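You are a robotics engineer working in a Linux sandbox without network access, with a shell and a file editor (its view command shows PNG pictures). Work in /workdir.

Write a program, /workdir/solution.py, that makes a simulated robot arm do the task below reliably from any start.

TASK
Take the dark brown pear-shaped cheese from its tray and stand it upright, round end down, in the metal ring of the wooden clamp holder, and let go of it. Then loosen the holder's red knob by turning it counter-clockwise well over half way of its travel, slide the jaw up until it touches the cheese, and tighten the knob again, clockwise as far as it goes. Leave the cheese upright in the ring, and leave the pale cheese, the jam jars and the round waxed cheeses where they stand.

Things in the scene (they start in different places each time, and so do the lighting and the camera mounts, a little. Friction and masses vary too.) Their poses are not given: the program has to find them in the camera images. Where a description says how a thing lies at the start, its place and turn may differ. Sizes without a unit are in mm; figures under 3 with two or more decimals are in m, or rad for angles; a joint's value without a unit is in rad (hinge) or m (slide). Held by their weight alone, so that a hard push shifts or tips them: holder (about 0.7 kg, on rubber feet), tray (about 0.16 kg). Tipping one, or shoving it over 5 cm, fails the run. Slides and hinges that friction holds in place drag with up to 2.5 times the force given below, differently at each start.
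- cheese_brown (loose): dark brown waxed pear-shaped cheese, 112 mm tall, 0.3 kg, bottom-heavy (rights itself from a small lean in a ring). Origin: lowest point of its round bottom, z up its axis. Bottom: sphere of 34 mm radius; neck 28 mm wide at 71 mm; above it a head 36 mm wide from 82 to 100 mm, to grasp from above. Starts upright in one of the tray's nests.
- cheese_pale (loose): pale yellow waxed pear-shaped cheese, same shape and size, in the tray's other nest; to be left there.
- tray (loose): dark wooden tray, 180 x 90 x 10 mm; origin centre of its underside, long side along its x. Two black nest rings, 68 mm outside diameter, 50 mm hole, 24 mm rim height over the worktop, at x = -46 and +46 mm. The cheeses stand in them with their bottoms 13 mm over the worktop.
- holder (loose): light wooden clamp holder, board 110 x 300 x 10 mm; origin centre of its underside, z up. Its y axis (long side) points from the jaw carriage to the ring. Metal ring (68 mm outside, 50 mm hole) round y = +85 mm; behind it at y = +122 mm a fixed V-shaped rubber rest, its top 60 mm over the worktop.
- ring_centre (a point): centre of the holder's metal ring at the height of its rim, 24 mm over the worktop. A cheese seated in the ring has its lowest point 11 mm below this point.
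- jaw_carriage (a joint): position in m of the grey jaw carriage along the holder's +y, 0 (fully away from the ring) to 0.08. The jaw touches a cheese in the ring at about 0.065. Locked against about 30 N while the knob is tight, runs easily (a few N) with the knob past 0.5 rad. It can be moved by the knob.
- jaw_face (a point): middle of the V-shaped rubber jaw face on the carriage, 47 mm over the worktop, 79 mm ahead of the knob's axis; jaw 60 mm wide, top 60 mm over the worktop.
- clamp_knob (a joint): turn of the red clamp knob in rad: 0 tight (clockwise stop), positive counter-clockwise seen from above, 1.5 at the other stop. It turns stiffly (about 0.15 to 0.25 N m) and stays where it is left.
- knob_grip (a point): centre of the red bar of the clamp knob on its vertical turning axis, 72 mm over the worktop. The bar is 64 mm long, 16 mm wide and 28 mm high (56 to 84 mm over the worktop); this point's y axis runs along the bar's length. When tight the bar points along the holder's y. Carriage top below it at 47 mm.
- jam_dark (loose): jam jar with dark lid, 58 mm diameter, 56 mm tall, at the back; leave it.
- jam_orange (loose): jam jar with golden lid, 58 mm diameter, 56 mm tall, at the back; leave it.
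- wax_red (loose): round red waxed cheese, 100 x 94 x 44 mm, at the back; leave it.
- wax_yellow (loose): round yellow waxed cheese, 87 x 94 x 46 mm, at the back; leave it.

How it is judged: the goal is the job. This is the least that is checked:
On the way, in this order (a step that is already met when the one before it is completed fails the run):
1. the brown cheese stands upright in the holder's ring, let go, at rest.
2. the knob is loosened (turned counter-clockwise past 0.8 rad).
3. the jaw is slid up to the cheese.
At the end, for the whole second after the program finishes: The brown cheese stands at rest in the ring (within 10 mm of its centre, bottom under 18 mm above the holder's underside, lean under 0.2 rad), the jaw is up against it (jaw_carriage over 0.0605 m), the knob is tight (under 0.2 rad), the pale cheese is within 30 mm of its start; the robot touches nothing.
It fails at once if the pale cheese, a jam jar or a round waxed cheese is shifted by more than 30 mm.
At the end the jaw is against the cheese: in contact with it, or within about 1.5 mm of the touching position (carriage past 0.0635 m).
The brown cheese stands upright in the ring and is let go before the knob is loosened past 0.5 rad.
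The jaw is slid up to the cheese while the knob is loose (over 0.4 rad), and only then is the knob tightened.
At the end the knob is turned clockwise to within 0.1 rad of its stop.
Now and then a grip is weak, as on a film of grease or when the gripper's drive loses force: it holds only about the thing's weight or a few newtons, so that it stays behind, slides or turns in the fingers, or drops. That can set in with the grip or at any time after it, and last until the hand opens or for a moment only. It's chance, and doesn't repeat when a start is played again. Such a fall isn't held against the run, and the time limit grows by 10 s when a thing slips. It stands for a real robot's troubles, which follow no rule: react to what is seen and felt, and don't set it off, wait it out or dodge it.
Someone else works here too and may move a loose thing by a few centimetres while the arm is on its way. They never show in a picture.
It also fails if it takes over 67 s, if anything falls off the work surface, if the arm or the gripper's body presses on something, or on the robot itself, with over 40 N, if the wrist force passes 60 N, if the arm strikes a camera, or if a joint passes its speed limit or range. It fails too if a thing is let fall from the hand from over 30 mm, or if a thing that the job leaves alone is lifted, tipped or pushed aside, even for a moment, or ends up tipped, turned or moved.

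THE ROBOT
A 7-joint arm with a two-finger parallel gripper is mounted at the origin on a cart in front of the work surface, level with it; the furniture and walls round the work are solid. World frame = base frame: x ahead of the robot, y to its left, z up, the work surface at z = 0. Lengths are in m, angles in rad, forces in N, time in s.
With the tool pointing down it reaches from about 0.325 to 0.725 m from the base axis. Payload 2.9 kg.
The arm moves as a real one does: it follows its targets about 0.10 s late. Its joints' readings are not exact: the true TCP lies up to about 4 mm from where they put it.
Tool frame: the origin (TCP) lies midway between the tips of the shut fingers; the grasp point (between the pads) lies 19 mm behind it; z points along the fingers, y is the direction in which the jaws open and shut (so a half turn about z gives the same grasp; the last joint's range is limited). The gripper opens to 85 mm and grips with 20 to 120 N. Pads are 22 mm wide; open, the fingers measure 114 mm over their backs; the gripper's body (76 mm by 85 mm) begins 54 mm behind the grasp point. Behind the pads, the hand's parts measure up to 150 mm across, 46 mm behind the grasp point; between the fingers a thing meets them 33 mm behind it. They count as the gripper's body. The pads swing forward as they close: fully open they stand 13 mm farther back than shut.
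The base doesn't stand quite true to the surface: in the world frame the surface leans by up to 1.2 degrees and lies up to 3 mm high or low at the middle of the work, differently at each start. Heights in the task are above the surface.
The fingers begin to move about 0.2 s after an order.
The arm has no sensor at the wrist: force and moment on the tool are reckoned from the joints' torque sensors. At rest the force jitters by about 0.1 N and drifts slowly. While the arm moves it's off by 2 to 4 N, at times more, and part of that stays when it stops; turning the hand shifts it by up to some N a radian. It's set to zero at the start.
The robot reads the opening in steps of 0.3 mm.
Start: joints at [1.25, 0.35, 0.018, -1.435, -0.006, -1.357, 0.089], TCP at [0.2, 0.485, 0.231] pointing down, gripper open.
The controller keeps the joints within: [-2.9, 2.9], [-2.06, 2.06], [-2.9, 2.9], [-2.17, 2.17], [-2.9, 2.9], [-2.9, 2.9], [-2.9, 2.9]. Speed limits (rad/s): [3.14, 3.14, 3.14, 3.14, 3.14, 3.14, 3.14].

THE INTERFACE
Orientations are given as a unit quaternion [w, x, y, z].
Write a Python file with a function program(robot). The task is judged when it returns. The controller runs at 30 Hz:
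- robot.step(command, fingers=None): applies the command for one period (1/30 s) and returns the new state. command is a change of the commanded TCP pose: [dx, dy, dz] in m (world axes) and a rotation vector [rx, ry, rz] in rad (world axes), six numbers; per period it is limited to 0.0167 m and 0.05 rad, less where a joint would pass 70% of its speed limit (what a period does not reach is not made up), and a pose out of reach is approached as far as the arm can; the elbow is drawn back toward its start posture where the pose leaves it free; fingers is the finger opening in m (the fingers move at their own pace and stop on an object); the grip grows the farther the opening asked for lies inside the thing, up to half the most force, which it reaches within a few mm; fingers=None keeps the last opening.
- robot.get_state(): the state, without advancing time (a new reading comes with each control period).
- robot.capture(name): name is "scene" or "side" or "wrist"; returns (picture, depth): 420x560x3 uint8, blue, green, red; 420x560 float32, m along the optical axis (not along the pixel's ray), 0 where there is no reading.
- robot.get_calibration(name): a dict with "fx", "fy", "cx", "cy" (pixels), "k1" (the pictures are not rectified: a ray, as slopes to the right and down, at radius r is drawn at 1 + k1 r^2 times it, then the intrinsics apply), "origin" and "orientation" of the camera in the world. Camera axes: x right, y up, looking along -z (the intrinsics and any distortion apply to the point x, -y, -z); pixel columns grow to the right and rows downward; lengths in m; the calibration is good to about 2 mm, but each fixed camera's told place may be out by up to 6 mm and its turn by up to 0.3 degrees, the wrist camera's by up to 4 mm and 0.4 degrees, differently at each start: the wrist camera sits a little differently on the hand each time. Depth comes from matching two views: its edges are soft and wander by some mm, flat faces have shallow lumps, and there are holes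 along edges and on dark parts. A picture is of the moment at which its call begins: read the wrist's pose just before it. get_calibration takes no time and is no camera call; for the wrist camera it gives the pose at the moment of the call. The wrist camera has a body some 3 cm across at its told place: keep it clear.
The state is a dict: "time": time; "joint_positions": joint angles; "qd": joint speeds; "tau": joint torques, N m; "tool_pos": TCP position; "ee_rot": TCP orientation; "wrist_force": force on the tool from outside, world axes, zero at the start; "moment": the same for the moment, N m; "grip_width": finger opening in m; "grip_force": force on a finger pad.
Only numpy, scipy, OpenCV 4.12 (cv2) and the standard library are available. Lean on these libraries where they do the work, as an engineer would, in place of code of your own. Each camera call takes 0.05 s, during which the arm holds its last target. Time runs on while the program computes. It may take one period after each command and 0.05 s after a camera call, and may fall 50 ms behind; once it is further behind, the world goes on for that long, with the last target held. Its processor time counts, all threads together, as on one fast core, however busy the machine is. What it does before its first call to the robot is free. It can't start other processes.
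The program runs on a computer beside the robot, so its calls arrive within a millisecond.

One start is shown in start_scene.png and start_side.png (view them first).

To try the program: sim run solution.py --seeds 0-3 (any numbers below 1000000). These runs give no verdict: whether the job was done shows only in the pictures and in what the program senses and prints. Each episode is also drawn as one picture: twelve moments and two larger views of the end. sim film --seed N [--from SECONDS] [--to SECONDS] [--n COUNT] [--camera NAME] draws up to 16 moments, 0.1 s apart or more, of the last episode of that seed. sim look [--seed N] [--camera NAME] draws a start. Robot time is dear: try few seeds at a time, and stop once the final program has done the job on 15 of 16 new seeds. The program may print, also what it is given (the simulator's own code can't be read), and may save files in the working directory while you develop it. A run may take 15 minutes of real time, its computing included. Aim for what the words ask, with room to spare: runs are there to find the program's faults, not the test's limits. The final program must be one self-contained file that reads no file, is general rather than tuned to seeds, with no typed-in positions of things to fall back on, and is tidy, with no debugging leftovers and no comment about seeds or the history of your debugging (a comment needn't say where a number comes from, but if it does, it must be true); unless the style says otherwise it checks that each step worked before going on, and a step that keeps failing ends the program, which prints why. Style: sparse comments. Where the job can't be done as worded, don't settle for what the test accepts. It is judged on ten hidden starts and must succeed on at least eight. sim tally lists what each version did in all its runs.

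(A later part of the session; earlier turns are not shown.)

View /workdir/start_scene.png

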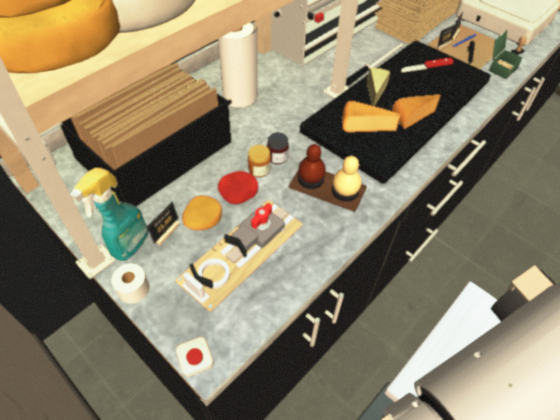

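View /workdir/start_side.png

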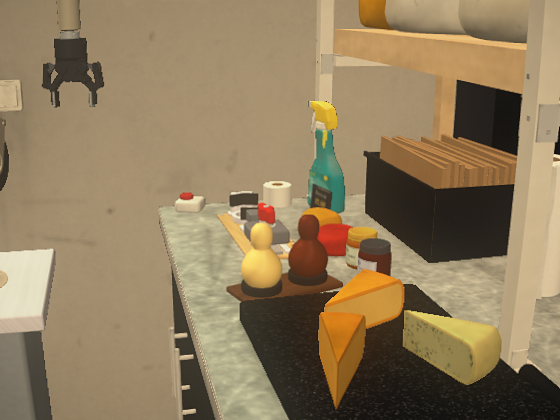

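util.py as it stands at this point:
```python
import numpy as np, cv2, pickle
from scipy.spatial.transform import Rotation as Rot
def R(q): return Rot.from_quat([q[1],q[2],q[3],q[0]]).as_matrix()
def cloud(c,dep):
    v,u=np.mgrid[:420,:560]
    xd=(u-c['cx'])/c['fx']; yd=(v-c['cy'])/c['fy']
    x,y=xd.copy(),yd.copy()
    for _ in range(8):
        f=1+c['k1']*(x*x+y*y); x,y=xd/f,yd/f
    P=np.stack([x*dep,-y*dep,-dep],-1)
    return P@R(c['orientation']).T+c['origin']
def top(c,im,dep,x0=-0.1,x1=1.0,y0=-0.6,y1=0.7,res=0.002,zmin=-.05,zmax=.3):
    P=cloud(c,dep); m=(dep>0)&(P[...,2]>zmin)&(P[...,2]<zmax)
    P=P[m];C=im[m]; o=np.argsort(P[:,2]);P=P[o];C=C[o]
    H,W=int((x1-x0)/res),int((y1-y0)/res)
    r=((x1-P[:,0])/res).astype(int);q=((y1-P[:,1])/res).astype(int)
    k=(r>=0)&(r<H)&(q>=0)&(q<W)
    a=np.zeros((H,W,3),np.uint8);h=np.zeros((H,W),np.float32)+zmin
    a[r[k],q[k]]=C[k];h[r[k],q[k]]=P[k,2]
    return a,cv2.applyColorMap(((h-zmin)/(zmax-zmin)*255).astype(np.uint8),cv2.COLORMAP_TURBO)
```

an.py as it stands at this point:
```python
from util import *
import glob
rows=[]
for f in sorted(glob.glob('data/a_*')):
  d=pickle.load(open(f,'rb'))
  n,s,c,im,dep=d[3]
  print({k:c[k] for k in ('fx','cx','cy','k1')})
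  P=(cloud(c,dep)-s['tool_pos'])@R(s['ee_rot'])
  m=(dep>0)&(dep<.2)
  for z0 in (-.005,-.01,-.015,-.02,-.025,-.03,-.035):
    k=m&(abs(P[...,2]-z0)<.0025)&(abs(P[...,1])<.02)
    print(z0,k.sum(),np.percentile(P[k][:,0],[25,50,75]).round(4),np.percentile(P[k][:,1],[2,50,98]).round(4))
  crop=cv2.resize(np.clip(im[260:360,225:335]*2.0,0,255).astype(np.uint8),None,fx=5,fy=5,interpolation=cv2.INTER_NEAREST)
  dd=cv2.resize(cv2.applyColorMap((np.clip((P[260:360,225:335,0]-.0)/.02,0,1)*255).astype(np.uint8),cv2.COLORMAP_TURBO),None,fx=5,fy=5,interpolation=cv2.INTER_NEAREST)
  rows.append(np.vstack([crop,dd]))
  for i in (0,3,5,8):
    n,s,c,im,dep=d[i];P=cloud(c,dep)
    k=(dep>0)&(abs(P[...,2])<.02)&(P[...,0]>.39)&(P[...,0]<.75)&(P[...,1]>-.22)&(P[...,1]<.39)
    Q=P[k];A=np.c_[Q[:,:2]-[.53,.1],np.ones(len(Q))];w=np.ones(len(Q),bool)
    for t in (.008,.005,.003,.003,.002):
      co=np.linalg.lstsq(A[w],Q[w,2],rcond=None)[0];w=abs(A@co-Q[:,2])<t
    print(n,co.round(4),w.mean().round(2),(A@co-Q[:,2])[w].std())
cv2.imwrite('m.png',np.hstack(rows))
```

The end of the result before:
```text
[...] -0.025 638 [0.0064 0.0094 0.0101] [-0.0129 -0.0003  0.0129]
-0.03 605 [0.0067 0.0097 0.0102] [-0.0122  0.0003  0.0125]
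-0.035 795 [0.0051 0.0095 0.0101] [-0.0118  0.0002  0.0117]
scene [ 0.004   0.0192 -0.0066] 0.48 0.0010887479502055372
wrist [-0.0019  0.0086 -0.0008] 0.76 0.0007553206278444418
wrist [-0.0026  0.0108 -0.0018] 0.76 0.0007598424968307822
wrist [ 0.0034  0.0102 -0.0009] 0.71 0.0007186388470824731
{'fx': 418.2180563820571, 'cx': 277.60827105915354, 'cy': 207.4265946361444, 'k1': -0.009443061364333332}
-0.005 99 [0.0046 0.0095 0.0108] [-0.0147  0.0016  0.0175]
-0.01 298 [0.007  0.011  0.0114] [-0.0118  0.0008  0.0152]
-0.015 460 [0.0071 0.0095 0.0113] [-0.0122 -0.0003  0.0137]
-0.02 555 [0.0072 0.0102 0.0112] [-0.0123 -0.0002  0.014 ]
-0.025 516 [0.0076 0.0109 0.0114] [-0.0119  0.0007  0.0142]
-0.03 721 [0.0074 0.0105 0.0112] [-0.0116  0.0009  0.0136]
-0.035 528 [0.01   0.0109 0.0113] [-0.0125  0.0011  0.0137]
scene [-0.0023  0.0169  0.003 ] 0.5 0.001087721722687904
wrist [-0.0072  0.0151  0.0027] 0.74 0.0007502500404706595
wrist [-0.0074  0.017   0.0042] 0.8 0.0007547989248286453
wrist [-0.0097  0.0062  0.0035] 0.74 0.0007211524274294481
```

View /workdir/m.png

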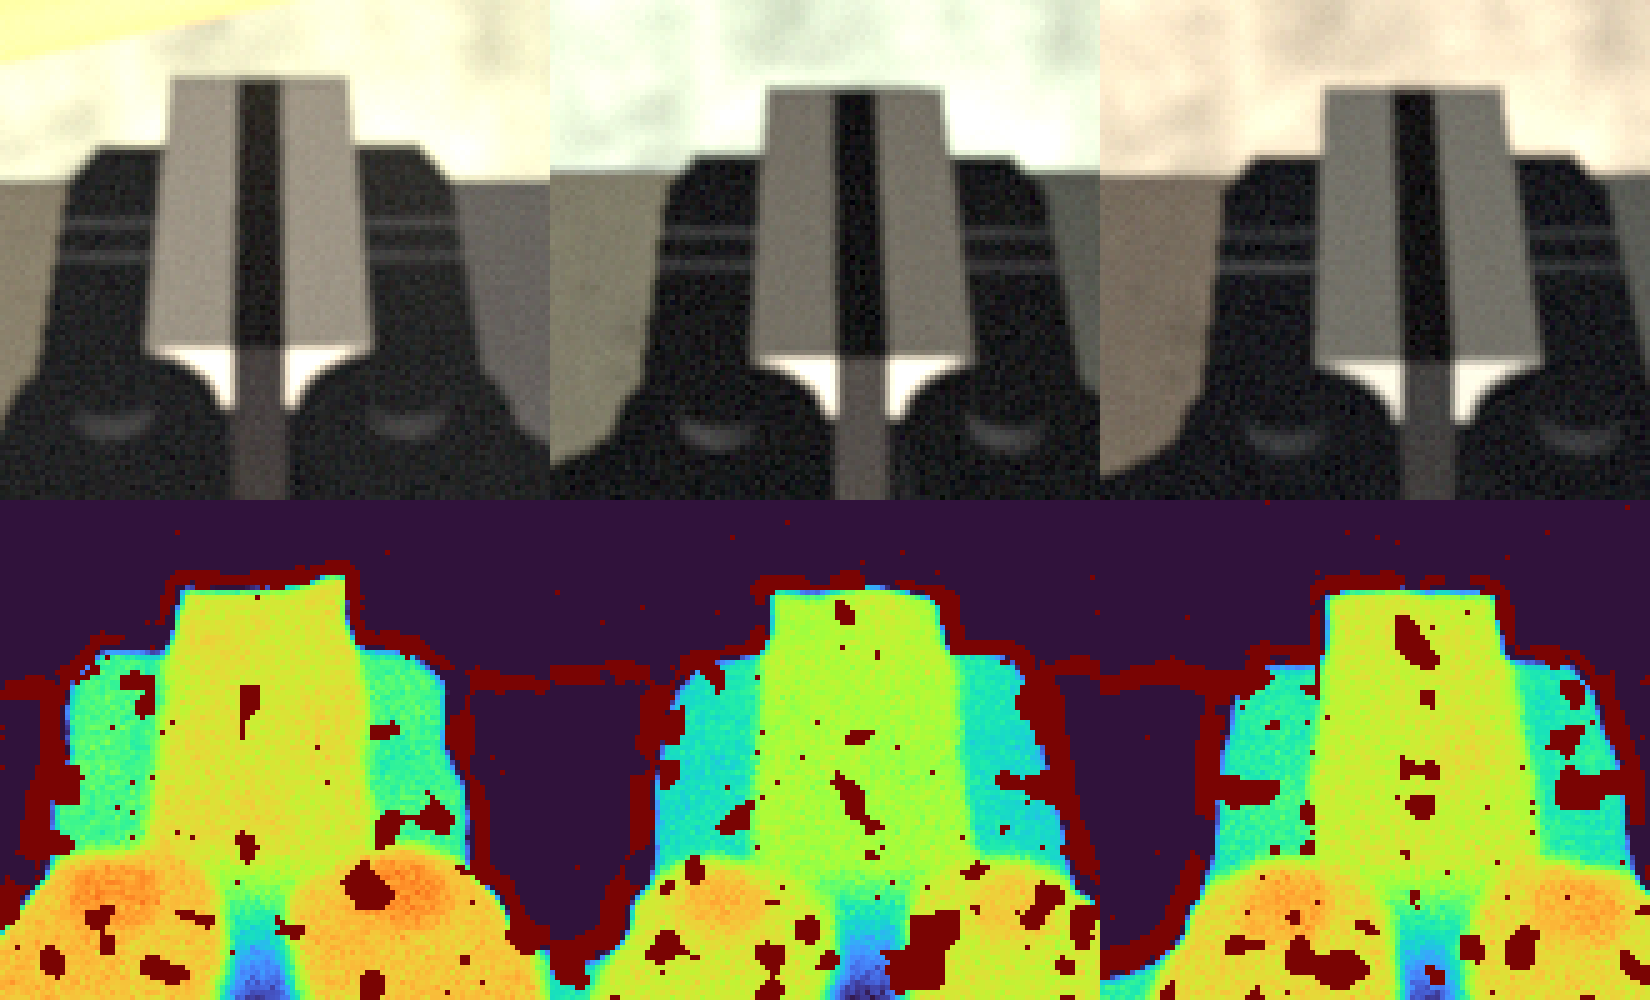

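```bash
cd /workdir; cat > an.py <<'E'
from util import *
import glob
def plane(P,dep):
    k=(dep>0)&(abs(P[...,2])<.02)&(P[...,0]>.39)&(P[...,0]<.75)&(P[...,1]>-.22)&(P[...,1]<.39)
    Q=P[k];A=np.c_[Q[:,:2],np.ones(len(Q))];w=np.ones(len(Q),bool)
    for t in (.008,.005,.003,.003,.002):
      co=np.linalg.lstsq(A[w],Q[w,2],rcond=None)[0];w=abs(A@co-Q[:,2])<t
    return co
rows=[];prof=np.zeros((700,1400,3),np.uint8)
for j,f in enumerate(sorted(glob.glob('data/a_*'))):
  d=pickle.load(open(f,'rb'))
  n,s,c,im,dep=d[3];P=cloud(c,dep);co=plane(P,dep)
  h=P[...,2]-P[...,0]*co[0]-P[...,1]*co[1]-co[2]
  hsv=cv2.cvtColor(im,cv2.COLOR_BGR2HSV)
  red=(im[...,2]>2.2*im[...,1].astype(float))&(h>.075)&(h<.1)&(dep>0)
  K=P[red];print('knob',K.mean(0),np.percentile(h[red],[10,50,90]),np.median(im[red],0))
  rows.append(cv2.applyColorMap((np.clip(h/.09,0,1)*255).astype(np.uint8),cv2.COLORMAP_TURBO))
  ce=K.mean(0);u=np.linalg.svd(K[:,:2]-ce[:2],full_matrices=False)[2][0];u*=np.sign(u[1])
  Y=(P[...,:2]-ce[:2])@u;X=(P[...,:2]-ce[:2])@[u[1],-u[0]]
  k=(abs(X)<.004)&(dep>0)&(Y>-.08)&(Y<.26)&(h>-.003)&(h<.1)
  if j<2: prof[(340+j*350-h[k]*3500).astype(int).clip(0,699),((Y[k]+.08)*3500).astype(int)]=im[k]*1.0+60
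  n,s,c,im,dep=d[5];P=cloud(c,dep);co=plane(P,dep)
  h=P[...,2]-P[...,0]*co[0]-P[...,1]*co[1]-co[2]
  f=im.astype(float)
  br=(f[...,2]>1.8*f[...,1])&(h>.03)&(dep>0)&(P[...,1]<-.03)&(h<.14)
  print('brown',np.percentile(im[br],[10,50,90],axis=0).tolist(),np.percentile(h[br],99.5))
  tr=(h>.007)&(h<.013)&(P[...,1]<-.05)&(P[...,1]>-.15)&(dep>0);print('tray',np.median(im[tr],0))
  pa=(f[...,2]<1.8*f[...,1])&(h>.03)&(dep>0)&(P[...,1]<-.03)&(h<.14);print('pale',np.median(im[pa],0))
  ce=P[br&(h>.118)].mean(0);r=np.linalg.norm(P[br][:,:2]-ce[:2],axis=1)
  for z in np.arange(.03,.112,.005):
    k=abs(h[br]-.013-z)<.001
    if k.sum(): print('%.0f:%.1f(%d)'%(z*1e3,np.median(r[k])*1e3,k.sum()),end=' ')
  print()
for i in range(0,35): cv2.line(prof,(i*35,0),(i*35,8),(255,255,255));cv2.putText(prof,str(i-8),(i*35,20),0,.35,(255,255,255))
cv2.imwrite('m.png',np.vstack([np.hstack(rows),np.pad(prof,((0,0),(0,280),(0,0)))]))
E
python3 an.py
```

View /workdir/m.png

```text
knob [0.50079903 0.07791181 0.08324863] [0.07851566 0.08309195 0.08449855] [ 38.  46. 181.]
brown [[11.0, 22.0, 50.0], [16.0, 27.0, 62.0], [21.0, 32.0, 81.0]] 0.12510605470198666
tray [33. 50. 69.]
pale [23. 26. 26.]
30:34.1(1) 35:33.3(5) 40:32.7(30) 45:31.6(93) 50:29.5(272) 55:26.8(343) 60:22.9(466) 65:19.3(139) 70:18.5(43) 75:18.4(27) 80:18.4(18) 85:18.2(26) 90:17.2(27) 95:16.9(52) 100:16.1(111) 105:14.2(394) 110:8.3(1249) 
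knob [0.48434511 0.05763842 0.08132917] [0.07859478 0.08316711 0.08461735] [ 20.  24. 154.]
brown [[4.0, 15.0, 45.0], [10.0, 24.0, 70.0], [16.0, 30.0, 86.0]] 0.12473088786880268
tray [29. 48. 72.]
pale [19. 20. 19.]
30:30.6(28) 35:31.1(67) 40:30.7(123) 45:29.6(186) 50:27.6(266) 55:25.0(279) 60:21.2(366) 65:16.6(267) 70:13.1(65) 75:13.6(35) 80:14.5(34) 85:15.2(43) 90:15.5(74) 95:15.5(103) 100:14.4(146) 105:12.8(261) 110:8.1(732) 
knob [0.50945759 0.10419764 0.08575509] [0.07987201 0.08341384 0.08489776] [ 21.  24. 149.]
brown [[3.0, 13.0, 40.0], [8.0, 19.0, 57.0], [14.0, 25.0, 69.0]] 0.12518717123086728
tray [25. 42. 68.]
pale [16. 16. 17.]
30:32.0(24) 35:31.8(58) 40:31.1(106) 45:30.0(177) 50:27.8(292) 55:25.2(292) 60:21.8(385) 65:16.8(251) 70:13.2(61) 75:13.5(31) 80:14.3(17) 85:15.1(30) 90:15.4(41) 95:15.6(87) 100:14.7(135) 105:13.1(258) 110:8.8(811)
```

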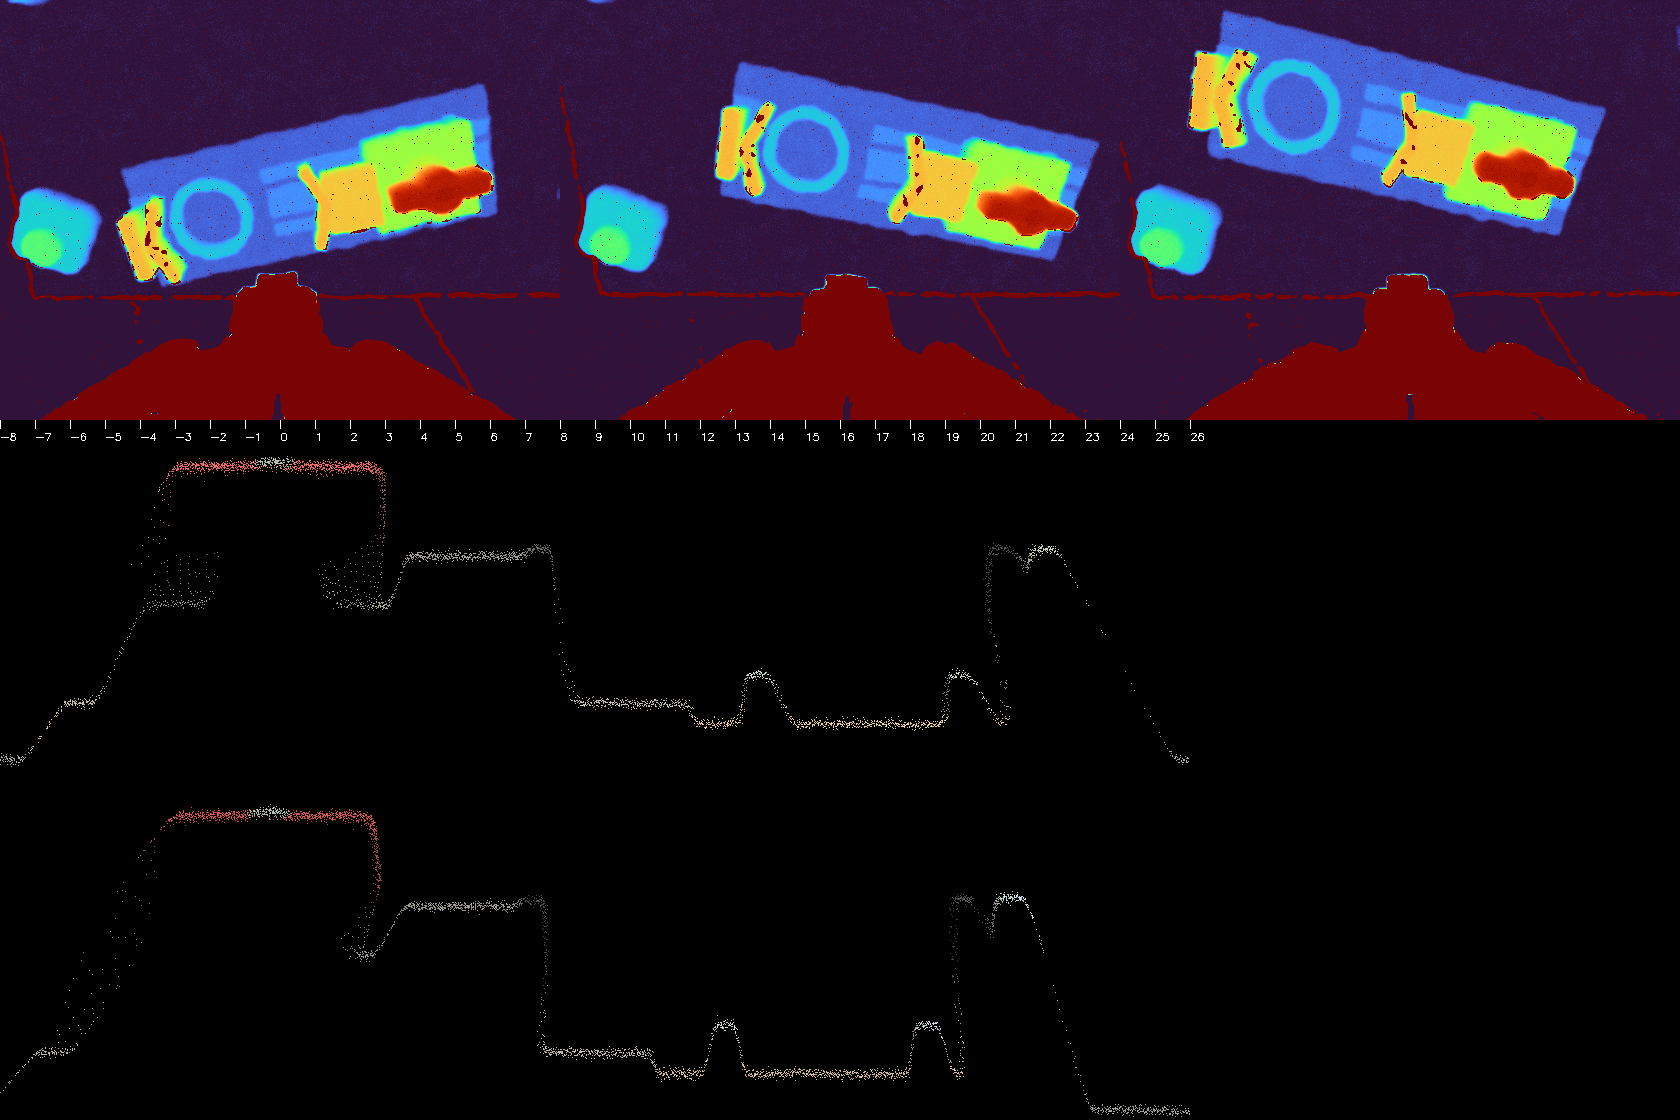

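```bash
cd /workdir; cat > solution.py <<'E'
"""Stand the brown cheese in the clamp holder's ring and clamp it there."""
from collections import namedtuple

import cv2
import numpy as np
from scipy import ndimage
from scipy.optimize import least_squares
from scipy.spatial import cKDTree
from scipy.spatial.transform import Rotation

RATE = 30
REACH = (0.31, 0.74)
PAD_HALF_WIDTH = 0.011

BALL_RADIUS = 0.034
BALL_TO_TCP = 0.037         # along the cheese's axis, with the pads round its head
HEAD_WIDTH = 0.036
SEATED_BALL = 0.047         # heights are above the worktop
BOARD_TOP = 0.010
RING_TOP = 0.024
KNOB_TOP = 0.084
KNOB_TCP = 0.058
KNOB_TO_BALL = 0.116        # with the jaw touching the cheese
LOOSE = 1.2
CARRY_TCP = 0.18
VIEW_TCP = 0.20

Cheese = namedtuple("Cheese", "ball axis")
Knob = namedtuple("Knob", "centre heading")


class Failure(Exception):
    pass


def rotation(q):
    return Rotation.from_quat(np.roll(q, -1))


def unit(v):
    return v / np.linalg.norm(v)


def heading(v):
    return np.arctan2(v[1], v[0])


def gap(a, b):
    return np.linalg.norm((a - b)[:2])


def wrap_half(angle):
    return (angle + np.pi / 2) % np.pi - np.pi / 2


def tilt(a, b):
    return np.arccos(np.clip(a @ b, -1, 1))


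def thin(points, count):
    return points[::max(1, len(points) // count)]


# ---------------------------------------------------------------- vision

def cheese_distance_field():
    """Distance to the cheese's outline on a 1 mm (axial, radial) grid that starts 100 mm below the ball's centre."""
    arc = np.linspace(-np.pi / 2, 0.87, 40)
    ball = 34 * np.c_[np.sin(arc), np.cos(arc)]
    upper = [(31, 17.3), (37, 14), (42, 15), (48, 17.5), (57, 18), (66, 17), (71, 14.3), (75.5, 9), (77.5, 4), (78, 0)]
    outline = np.vstack([ball, upper])
    grid = np.stack(np.mgrid[-100:151, 0:101], -1).astype(float)
    steps = np.linspace(0, len(outline) - 1, 4000)
    dense = np.stack([np.interp(steps, np.arange(len(outline)), c) for c in outline.T], -1)
    inside = grid[..., 1] < np.interp(grid[..., 0], *outline.T, left=0, right=0)
    inside[:, 0] = (grid[:, 0, 0] > -34) & (grid[:, 0, 0] < 78)
    return cKDTree(dense).query(grid)[0] * np.where(inside, -1e-3, 1e-3)


CHEESE_FIELD = cheese_distance_field()


def cheese_distance(points, ball, axis):
    offset = points - ball
    axial = offset @ axis
    radial = np.linalg.norm(offset - axial[:, None] * axis, axis=1)
    return ndimage.map_coordinates(CHEESE_FIELD, [axial * 1e3 + 100, radial * 1e3], order=1, mode="nearest")


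def fit_cheese(points, guess):
    """Returns the fitted pose and the share of the points that lie on it."""
    sideways = np.linalg.svd(guess.axis[None])[2][1:]

    def pose(x):
        return Cheese(guess.ball + x[:3], unit(guess.axis + 20 * x[3:] @ sideways))

    fit = least_squares(lambda x: cheese_distance(points, *pose(x)), np.zeros(5), loss="soft_l1",
                        f_scale=0.001, x_scale=0.01, max_nfev=25, ftol=1e-3)
    return pose(fit.x), np.mean(abs(fit.fun) < 0.0025)


class View:
    """One colour and depth picture, with a world point and a height over the worktop for each pixel."""

    rays = {}

    def __init__(self, robot, name, worktop=None, mount_error=np.zeros(3)):
        state = robot.get_state()
        self.cal = cal = robot.get_calibration(name)
        self.image, depth = robot.capture(name)
        self.tcp, self.tool = state["tool_pos"], rotation(state["ee_rot"])
        self.origin = cal["origin"] - self.tool.apply(mount_error)
        self.axes = rotation(cal["orientation"]).as_matrix() * [1, -1, -1]
        self.matrix = np.array([[cal["fx"], 0, cal["cx"]], [0, cal["fy"], cal["cy"]], [0, 0, 1]])
        if name not in self.rays:
            pixels = np.stack(np.meshgrid(np.arange(560.), np.arange(420.)), -1).reshape(-1, 1, 2)
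            slopes = cv2.undistortPoints(pixels, self.matrix, np.array([cal["k1"], 0, 0, 0]))
            self.rays[name] = np.dstack([slopes.reshape(420, 560, 2), np.ones((420, 560))]).astype(np.float32)
        self.points = cv2.transform(self.rays[name] * depth[..., None], np.c_[self.axes, self.origin])
        radius = np.hypot(self.points[..., 0], self.points[..., 1])
        self.valid = depth > 0
        self.in_reach = self.valid & (radius > REACH[0]) & (radius < REACH[1])
        self.plane = self.fit_worktop(worktop)
        self.height = self.points @ np.float32([-self.plane[0], -self.plane[1], 1]) - np.float32(self.plane[2])
        self.up = unit(np.r_[-self.plane[:2], 1])
        hsv = cv2.cvtColor(cv2.blur(self.image.astype(np.float32), (3, 3)), cv2.COLOR_BGR2HSV)
        self.hue, self.saturation = (hsv[..., 0] + 180) % 360 - 180, hsv[..., 1]

    def fit_worktop(self, plane):
        points = self.points[::4, ::4][self.in_reach[::4, ::4]].astype(float)
        design = np.c_[points[:, :2], np.ones(len(points))]
        bands = (0.007, 0.004, 0.003, 0.002)
        if plane is None:
            plane, bands = np.zeros(3), (0.02, 0.01, 0.005, 0.004) + bands[1:]
        for band in bands:
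            residual = points[:, 2] - design @ plane
            near = abs(residual) < band
            if near.sum() < 300:
                break
            plane = np.linalg.lstsq(design[near], points[near, 2], rcond=None)[0]
        return plane

    def at_height(self, point, height):
        """The point moved along the worktop's normal to the given height."""
        return point + self.up * (height - (point[2] - self.plane @ [point[0], point[1], 1]))

    def sample(self, layer, points, mode=cv2.INTER_LINEAR):
        """A picture layer's values at a 2-D array of world points."""
        local = (points - self.origin) @ self.axes
        slopes = local[..., :2] / local[..., 2:]
        slopes *= 1 + self.cal["k1"] * (slopes ** 2).sum(-1, keepdims=True)
        pixels = slopes * np.diag(self.matrix)[:2] + self.matrix[:2, 2]
        return cv2.remap(layer, pixels.astype(np.float32), None, mode)

    def level_grid(self, point, height, half, pitch):
        ticks = np.arange(-round(half / pitch), round(half / pitch) + 1) * pitch
        x, y = np.meshgrid(ticks, ticks, indexing="ij")
        return self.at_height(point, height) + np.dstack([x, y, self.plane[0] * x + self.plane[1] * y])

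    def blobs(self, mask, least):
        """Connected parts of a mask, largest first."""
        joined = cv2.morphologyEx(mask.astype(np.uint8), cv2.MORPH_CLOSE, np.ones((5, 5), np.uint8))
        _, labels, stats, _ = cv2.connectedComponentsWithStats(joined)
        areas = stats[1:, cv2.CC_STAT_AREA]
        return [mask & (labels == i + 1) for i in np.argsort(-areas) if areas[i] >= least]

    def brown(self):
        return self.in_reach & (self.hue > 6) & (self.hue < 23) & (self.saturation > 0.58) & (self.height > 0.022)

    def find_cheese(self):
        for blob in self.blobs(self.brown() & (self.height < 0.19), 120)[:4]:
            points = thin(self.points[blob], 400).astype(float)
            top = points[points[:, 2] > np.percentile(points[:, 2], 97) - 0.004].mean(0)
            guesses = [Cheese(top - 0.076 * self.up, self.up)]
            for angle in np.arange(6) * np.pi / 3:
                axis = np.array([np.cos(angle), np.sin(angle), 0])
                guesses.append(Cheese(points.mean(0) - 0.02 * (axis + self.up), axis))
            best, best_share = None, 0.6
            for guess in guesses:
                cheese, share = fit_cheese(points, guess)
                if share > best_share and np.sum((points - cheese.ball) @ cheese.axis > 0.045) > 20:
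                    best, best_share = cheese, share
                if best_share > 0.85:
                    break
            if best:
                return best
        return None

    def find_held_cheese(self):
        axis = self.tool.apply([0, 0, -1])
        guess = Cheese(self.tcp - BALL_TO_TCP * axis, axis)
        points = self.points[self.brown()]
        points = points[np.linalg.norm(points - guess.ball, axis=1) < 0.075]
        if len(points) < 1000:
            return None
        cheese, share = fit_cheese(thin(points, 400).astype(float), guess)
        return cheese if share > 0.6 else None

    def find_knob(self):
        red = (abs(self.hue + 1) < 9) & (self.saturation > 0.5)
        for blob in self.blobs(self.in_reach & red & (abs(self.height - KNOB_TOP + 0.002) < 0.008), 30):
            points = self.points[blob].astype(float)
            _, sides, _ = cv2.minAreaRect(points[:, :2].astype(np.float32) * 1e3)
            if 45 < max(sides) < 90 and min(sides) < 45:
                centre = points.mean(0)
                along = np.linalg.svd(points[:, :2] - centre[:2], full_matrices=False)[2][0]
                return self.refine_knob(Knob(self.at_height(centre, KNOB_TOP), heading(along)))
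        return None

    def refine_knob(self, knob):
        """Centres the knob on the grey cap that marks its axis."""
        grid = self.level_grid(knob.centre, KNOB_TOP + 0.001, 0.016, 0.0004)
        image = self.sample(self.image, grid).astype(np.float32)
        grey = image[..., 1] / (image[..., 2] + 1) > 0.6
        labels, count = ndimage.label(grey)
        for label in set(range(1, count + 1)) - set(np.r_[labels[0], labels[-1], labels[:, 0], labels[:, -1]]):
            if np.sum(labels == label) > 200:
                return Knob(self.at_height(grid[labels == label].mean(0), KNOB_TOP), knob.heading)
        return knob

    def find_ring(self, near, half):
        """Centre of the empty ring's rim, searched for within half of near; parts of it may be hidden."""
        pitch = 0.001
        grid = self.level_grid(near, RING_TOP, half + 0.04, pitch)
        height = self.sample(np.where(self.valid, self.height, np.float32(0)), grid, cv2.INTER_NEAREST)
        seen = ((height != 0) & (height < 0.07)).astype(np.float32)
        raised = np.where(height < RING_TOP + 0.008, np.clip((height - BOARD_TOP) / (RING_TOP - BOARD_TOP), -1, 1), -0.3)
        radius = np.hypot(*np.mgrid[-40:41, -40:41]) * pitch
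        rim = (radius > 0.025) & (radius < 0.034)

        def mean(values, kernel):
            kernel = (kernel / kernel.sum()).astype(np.float32)
            share = cv2.filter2D(seen, -1, kernel, borderType=cv2.BORDER_CONSTANT)
            total = cv2.filter2D(values.astype(np.float32) * seen, -1, kernel, borderType=cv2.BORDER_CONSTANT)
            return total / np.maximum(share, 0.4)

        score = mean(raised, rim) - mean(abs(raised), (radius > 0.010) & (radius < 0.024))
        best = np.unravel_index(score.argmax(), score.shape)
        if score[best] < 0.45:
            return None
        return grid[score > score[best] - 0.03].mean(0)

    def measure_mount_error(self):
        """Where this wrist picture puts the shut fingertips, less where they are, in the tool frame."""
        local = self.tool.inv().apply(self.points[self.valid] - self.tcp)
        pads = local[(abs(local[:, 0] - PAD_HALF_WIDTH) < 0.008) & (abs(local[:, 1]) < 0.012)
                     & (abs(local[:, 2] + 0.02) < 0.01)]
        if len(pads) < 200:
            raise Failure("the wrist camera does not see the fingertips")
        side = np.percentile(pads[:, 0], 70)
        y, z = np.meshgrid(np.arange(-0.01, 0.01, 0.0001), np.arange(-0.026, 0.012, 0.0002))
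        grid = self.tcp + np.dstack([np.full_like(y, side), y, z]) @ self.tool.as_matrix().T
        grey = self.sample(self.image, grid).mean(-1)
        profile = grey[:60].mean(0)
        seam = np.correlate(profile, np.r_[np.ones(20), -np.ones(40), np.ones(20)], "valid").argmax() + 40
        tip = np.diff(ndimage.gaussian_filter1d(grey[:, seam - 10:seam + 10].mean(1), 2)).argmax()
        return np.array([side - PAD_HALF_WIDTH, y[0, seam], z[tip, 0]])
E
cat > t.py <<'E'
import pickle,glob,time,numpy as np
from solution import *
np.set_printoptions(precision=4,suppress=True)
class Fake:
    def __init__(s,r): s.r=r
    def get_state(s): return s.r[1]
    def get_calibration(s,n): return s.r[2]
    def capture(s,n): return s.r[3],s.r[4]
if __name__=='__main__':
  for f in sorted(glob.glob('data/a_*')):
    d=pickle.load(open(f,'rb'));print(f)
    me=np.zeros(3);pl=None
    for i in (0,4,3,3,5,8):
        t=time.time();v=View(Fake(d[i]),d[i][0],pl,me if d[i][0]=='wrist' else np.zeros(3));t1=time.time()
        if i==3 and not me.any(): me=v.measure_mount_error();print('mount',me);continue
        k=v.find_knob();t2=time.time();c=v.find_cheese();t3=time.time();r=v.find_ring(k.centre,.19) if k else None;t4=time.time()
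        print(i,v.plane,k,c,r,np.diff([t,t1,t2,t3,t4]), gap(r,k.centre) if r is not None else '',heading(r-k.centre) if r is not None else '')
E
python3 t.py
```

```text
data/a_870.pkl
0 [-0.014   0.0029  0.0048] Knob(centre=array([0.5036, 0.0739, 0.082 ]), heading=np.float64(1.7685581013687668)) Cheese(ball=array([ 0.6076, -0.1075,  0.041 ]), axis=array([0.0308, 0.0395, 0.9987])) None [0.0393 0.0088 0.0838 0.0725]  
4 [-0.0122  0.0021  0.0039] Knob(centre=array([0.5036, 0.0739, 0.0819]), heading=np.float64(1.8151433225716294)) Cheese(ball=array([ 0.609 , -0.1084,  0.0412]), axis=array([0.0277, 0.0816, 0.9963])) None [0.0094 0.0029 0.0733 0.0706]  
mount [ 0.0007 -0.003  -0.0048]
3 [-0.0239 -0.0013  0.0081] Knob(centre=array([0.4983, 0.0729, 0.0801]), heading=np.float64(-1.3308485713697729)) Cheese(ball=array([0.493 , 0.0681, 0.0068]), axis=array([0.0317, 0.0498, 0.9983])) [0.4599 0.2353 0.0208] [0.0102 0.0032 0.0087 0.0671] 0.1669094321209377 1.8031374329485577
5 [-0.024   0.0006  0.0084] Knob(centre=array([0.4973, 0.0733, 0.0805]), heading=np.float64(1.8594035578619013)) Cheese(ball=array([ 0.6034, -0.1071,  0.0413]), axis=array([0.0152, 0.0005, 0.9999])) None [0.0099 0.0031 0.005  0.0655]  
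8 [-0.022  -0.0069  0.0081] Knob(centre=array([0.4981, 0.0729, 0.0806]), heading=np.float64(-1.3298952088191196)) Cheese(ball=array([ 0.7332, -0.0296, -0.0131]), axis=array([-0.4762,  0.1442,  0.8675])) [0.4593 0.2365 0.0204] [0.0099 0.0043 0.0629 0.0661] 0.16813152364130332 1.8037848650911148
data/a_899.pkl
0 [ 0.0031  0.0179 -0.0102] Knob(centre=array([0.4844, 0.0605, 0.0764]), heading=np.float64(1.491891547641279)) Cheese(ball=array([ 0.4797, -0.1637,  0.0344]), axis=array([0.0498, 0.0222, 0.9985])) None [0.0084 0.0029 0.008  0.0692]  
4 [ 0.0052  0.0199 -0.0117] Knob(centre=array([0.4846, 0.0603, 0.076 ]), heading=np.float64(1.4939529720066163)) Cheese(ball=array([ 0.4813, -0.163 ,  0.0353]), axis=array([-0.0071,  0.0014,  1.    ])) None [0.008  0.0028 0.0749 0.1116]  
mount [-0.0007  0.0002 -0.0038]
3 [-0.0018  0.0087 -0.0045] Knob(centre=array([0.483 , 0.055 , 0.0791]), heading=np.float64(1.3939338290643972)) None [0.5154 0.2111 0.0204] [0.0131 0.0044 0.0014 0.0995] 0.1593473659935764 1.3661086316306141
5 [-0.0021  0.0106 -0.0056] Knob(centre=array([0.4832, 0.0557, 0.078 ]), heading=np.float64(1.4114367337970937)) Cheese(ball=array([ 0.4789, -0.1681,  0.0391]), axis=array([ 0.0163, -0.0026,  0.9999])) None [0.0161 0.0043 0.0088 0.1022]  
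8 [ 0.0034  0.0102 -0.0075] Knob(centre=array([0.4999, 0.047 , 0.0787]), heading=np.float64(-1.7261130610815838)) None [0.5318 0.2033 0.0204] [0.0135 0.0043 0.0012 0.1013] 0.15949782946278443 1.369615171828954
data/a_938.pkl
0 [-0.0034  0.016   0.0032] Knob(centre=array([0.505, 0.101, 0.087]), heading=np.float64(1.3749105114027727)) Cheese(ball=array([ 0.5258, -0.0738,  0.0411]), axis=array([-0.7274, -0.5561,  0.4022])) None [0.011  0.0039 0.1499 0.0808]  
4 [-0.0027  0.0157  0.0027] Knob(centre=array([0.505 , 0.1009, 0.0869]), heading=np.float64(1.3411063220447057)) Cheese(ball=array([ 0.527 , -0.0764,  0.039 ]), axis=array([-0.7505, -0.5147,  0.4145])) None [0.0075 0.0028 0.0426 0.0635]  
mount [ 0.0003  0.001  -0.0056]
3 [-0.0074  0.0151 -0.0006] Knob(centre=array([0.5075, 0.1029, 0.0812]), heading=np.float64(1.3520893987919722)) None [0.5456 0.2623 0.0233] [0.009  0.0028 0.0008 0.0628] 0.16388596146480586 1.3364510540659522
5 [-0.0076  0.0169  0.0008] None Cheese(ball=array([ 0.4904, -0.1103,  0.0429]), axis=array([ 0.0109, -0.0156,  0.9998])) None [0.0091 0.002  0.0053 0.    ]  
8 [-0.0097  0.0062  0.0023] Knob(centre=array([0.5071, 0.1023, 0.0821]), heading=np.float64(-1.7726462596517412)) None None [0.0091 0.004  0.0011 0.0633]
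```

```bash
cd /workdir; cat > an.py <<'E'
from t import *
rows=[]
for f in sorted(glob.glob('data/a_*')):
    d=pickle.load(open(f,'rb'));r=[]
    for i in (0,5):
        v=View(Fake(d[i]),d[i][0]);im=v.image.copy();im2=im.copy();im2[v.brown()]=(0,255,0)
        if i==0:
            im,im2=[cv2.resize(x[120:260,180:400],(560,420),interpolation=cv2.INTER_NEAREST) for x in (im,im2)];r+=[im]
        r+=[im2]
        for b in v.blobs(v.in_reach&(v.height>.065)&(v.height<.14),60):
            print(i,b.sum(),v.points[b].mean(0),np.percentile(v.hue[b],[10,50,90]),np.percentile(v.saturation[b],[10,50,90]),np.median(v.image[b],0))
    rows.append(np.hstack(r))
cv2.imwrite('m.png',np.vstack(rows))
E
python3 an.py
```

View /workdir/m.png

```text
0 1373 [ 0.568  -0.4017  0.0805] [27.9541 32.6851 37.8813] [0.6208 0.7083 0.7497] [ 62. 128. 192.]
0 426 [ 0.5131 -0.0931  0.0874] [36.7709 42.2685 46.9049] [0.4537 0.521  0.5545] [116. 206. 243.]
0 406 [ 0.6037 -0.0979  0.0878] [12.8598 13.612  16.1451] [0.6463 0.7854 0.8054] [ 22.  40. 104.]
0 244 [0.5004 0.0789 0.0757] [2.4941 3.2652 8.8499] [0.5352 0.7528 0.8079] [ 57.   66.  244.5]
0 150 [ 0.713  -0.062   0.0624] [43.0795 45.1718 46.7882] [0.6231 0.6323 0.6442] [ 88. 201. 238.]
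0 106 [ 0.71   -0.1265  0.0616] [34.0874 45.     52.2963] [0.1162 0.1293 0.1495] [72. 80. 83.]
5 6337 [ 0.5999 -0.1024  0.0984] [13.1633 14.0603 15.6378] [0.69   0.7644 0.8098] [16. 27. 63.]
5 5499 [ 0.5208 -0.0988  0.098 ] [37.6379 37.8598 40.682 ] [0.5374 0.5559 0.5639] [ 80. 143. 181.]
5 2775 [0.501  0.0678 0.0821] [1.8428 2.1502 7.6288] [0.4781 0.8585 0.8696] [ 26.  32. 175.]
0 1472 [ 0.562  -0.4046  0.0693] [29.6872 32.8969 37.0223] [0.6206 0.7073 0.7394] [ 66. 153. 222.]
0 468 [ 0.4753 -0.1552  0.0795] [12.1208 12.9263 13.75  ] [0.6673 0.7885 0.8067] [ 26.  46. 120.]
0 408 [ 0.5649 -0.1746  0.0767] [37.2942 49.4014 56.7532] [0.3538 0.4482 0.5364] [140. 234. 253.]
0 284 [0.4832 0.0654 0.0702] [1.7165 2.2585 7.8696] [0.5085 0.7826 0.817 ] [ 47.   53.  229.5]
0 165 [ 0.7065 -0.0626  0.0587] [40.2124 43.0112 45.978 ] [0.6146 0.6356 0.649 ] [ 85. 190. 232.]
0 95 [ 0.7081 -0.1269  0.0562] [25.2336 36.8182 58.7071] [0.0614 0.1128 0.1405] [71. 76. 80.]
5 7042 [ 0.5703 -0.1807  0.092 ] [38.2911 38.8556 45.3902] [0.5107 0.5557 0.5607] [ 87. 157. 195.]
5 5694 [ 0.4864 -0.1629  0.0909] [12.9418 13.6624 14.4476] [0.8226 0.8559 0.8768] [11. 25. 74.]
5 3270 [0.485  0.0534 0.0778] [1.1604 2.4094 4.6592] [0.53   0.8113 0.8797] [ 30.  35. 157.]
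0 1526 [ 0.5567 -0.4072  0.0802] [27.5104 31.6095 35.0156] [0.595  0.6917 0.735 ] [ 68. 137. 210.]
0 445 [ 0.4838 -0.1042  0.0905] [14.0837 14.9167 18.5489] [0.5145 0.5982 0.6258] [ 48.  66. 122.]
0 434 [ 0.5691 -0.0751  0.0905] [36.8494 45.3165 49.4489] [0.3991 0.4652 0.5041] [132.  219.5 248. ]
0 332 [0.5038 0.1066 0.0813] [ 4.0989  5.5928 11.6489] [0.4181 0.6502 0.7088] [ 71.  83. 235.]
0 134 [ 0.7015 -0.0705  0.0666] [38.922  40.1442 41.4593] [0.5969 0.6039 0.6088] [ 96. 195. 243.]
0 98 [ 0.7079 -0.1329  0.0655] [26.9952 28.0744 30.9582] [0.191  0.1981 0.2059] [ 85.  94. 106.]
5 6498 [ 0.5796 -0.083   0.0991] [39.21   39.4161 39.6626] [0.5358 0.5431 0.5457] [ 70. 125. 154.]
5 5612 [ 0.4997 -0.1097  0.097 ] [12.918  13.8178 14.7193] [0.819  0.8523 0.8753] [ 9. 20. 60.]
5 1287 [0.5061 0.0809 0.0817] [0.6454 1.5698 2.0361] [0.8263 0.8584 0.8801] [14. 16. 85.]
```

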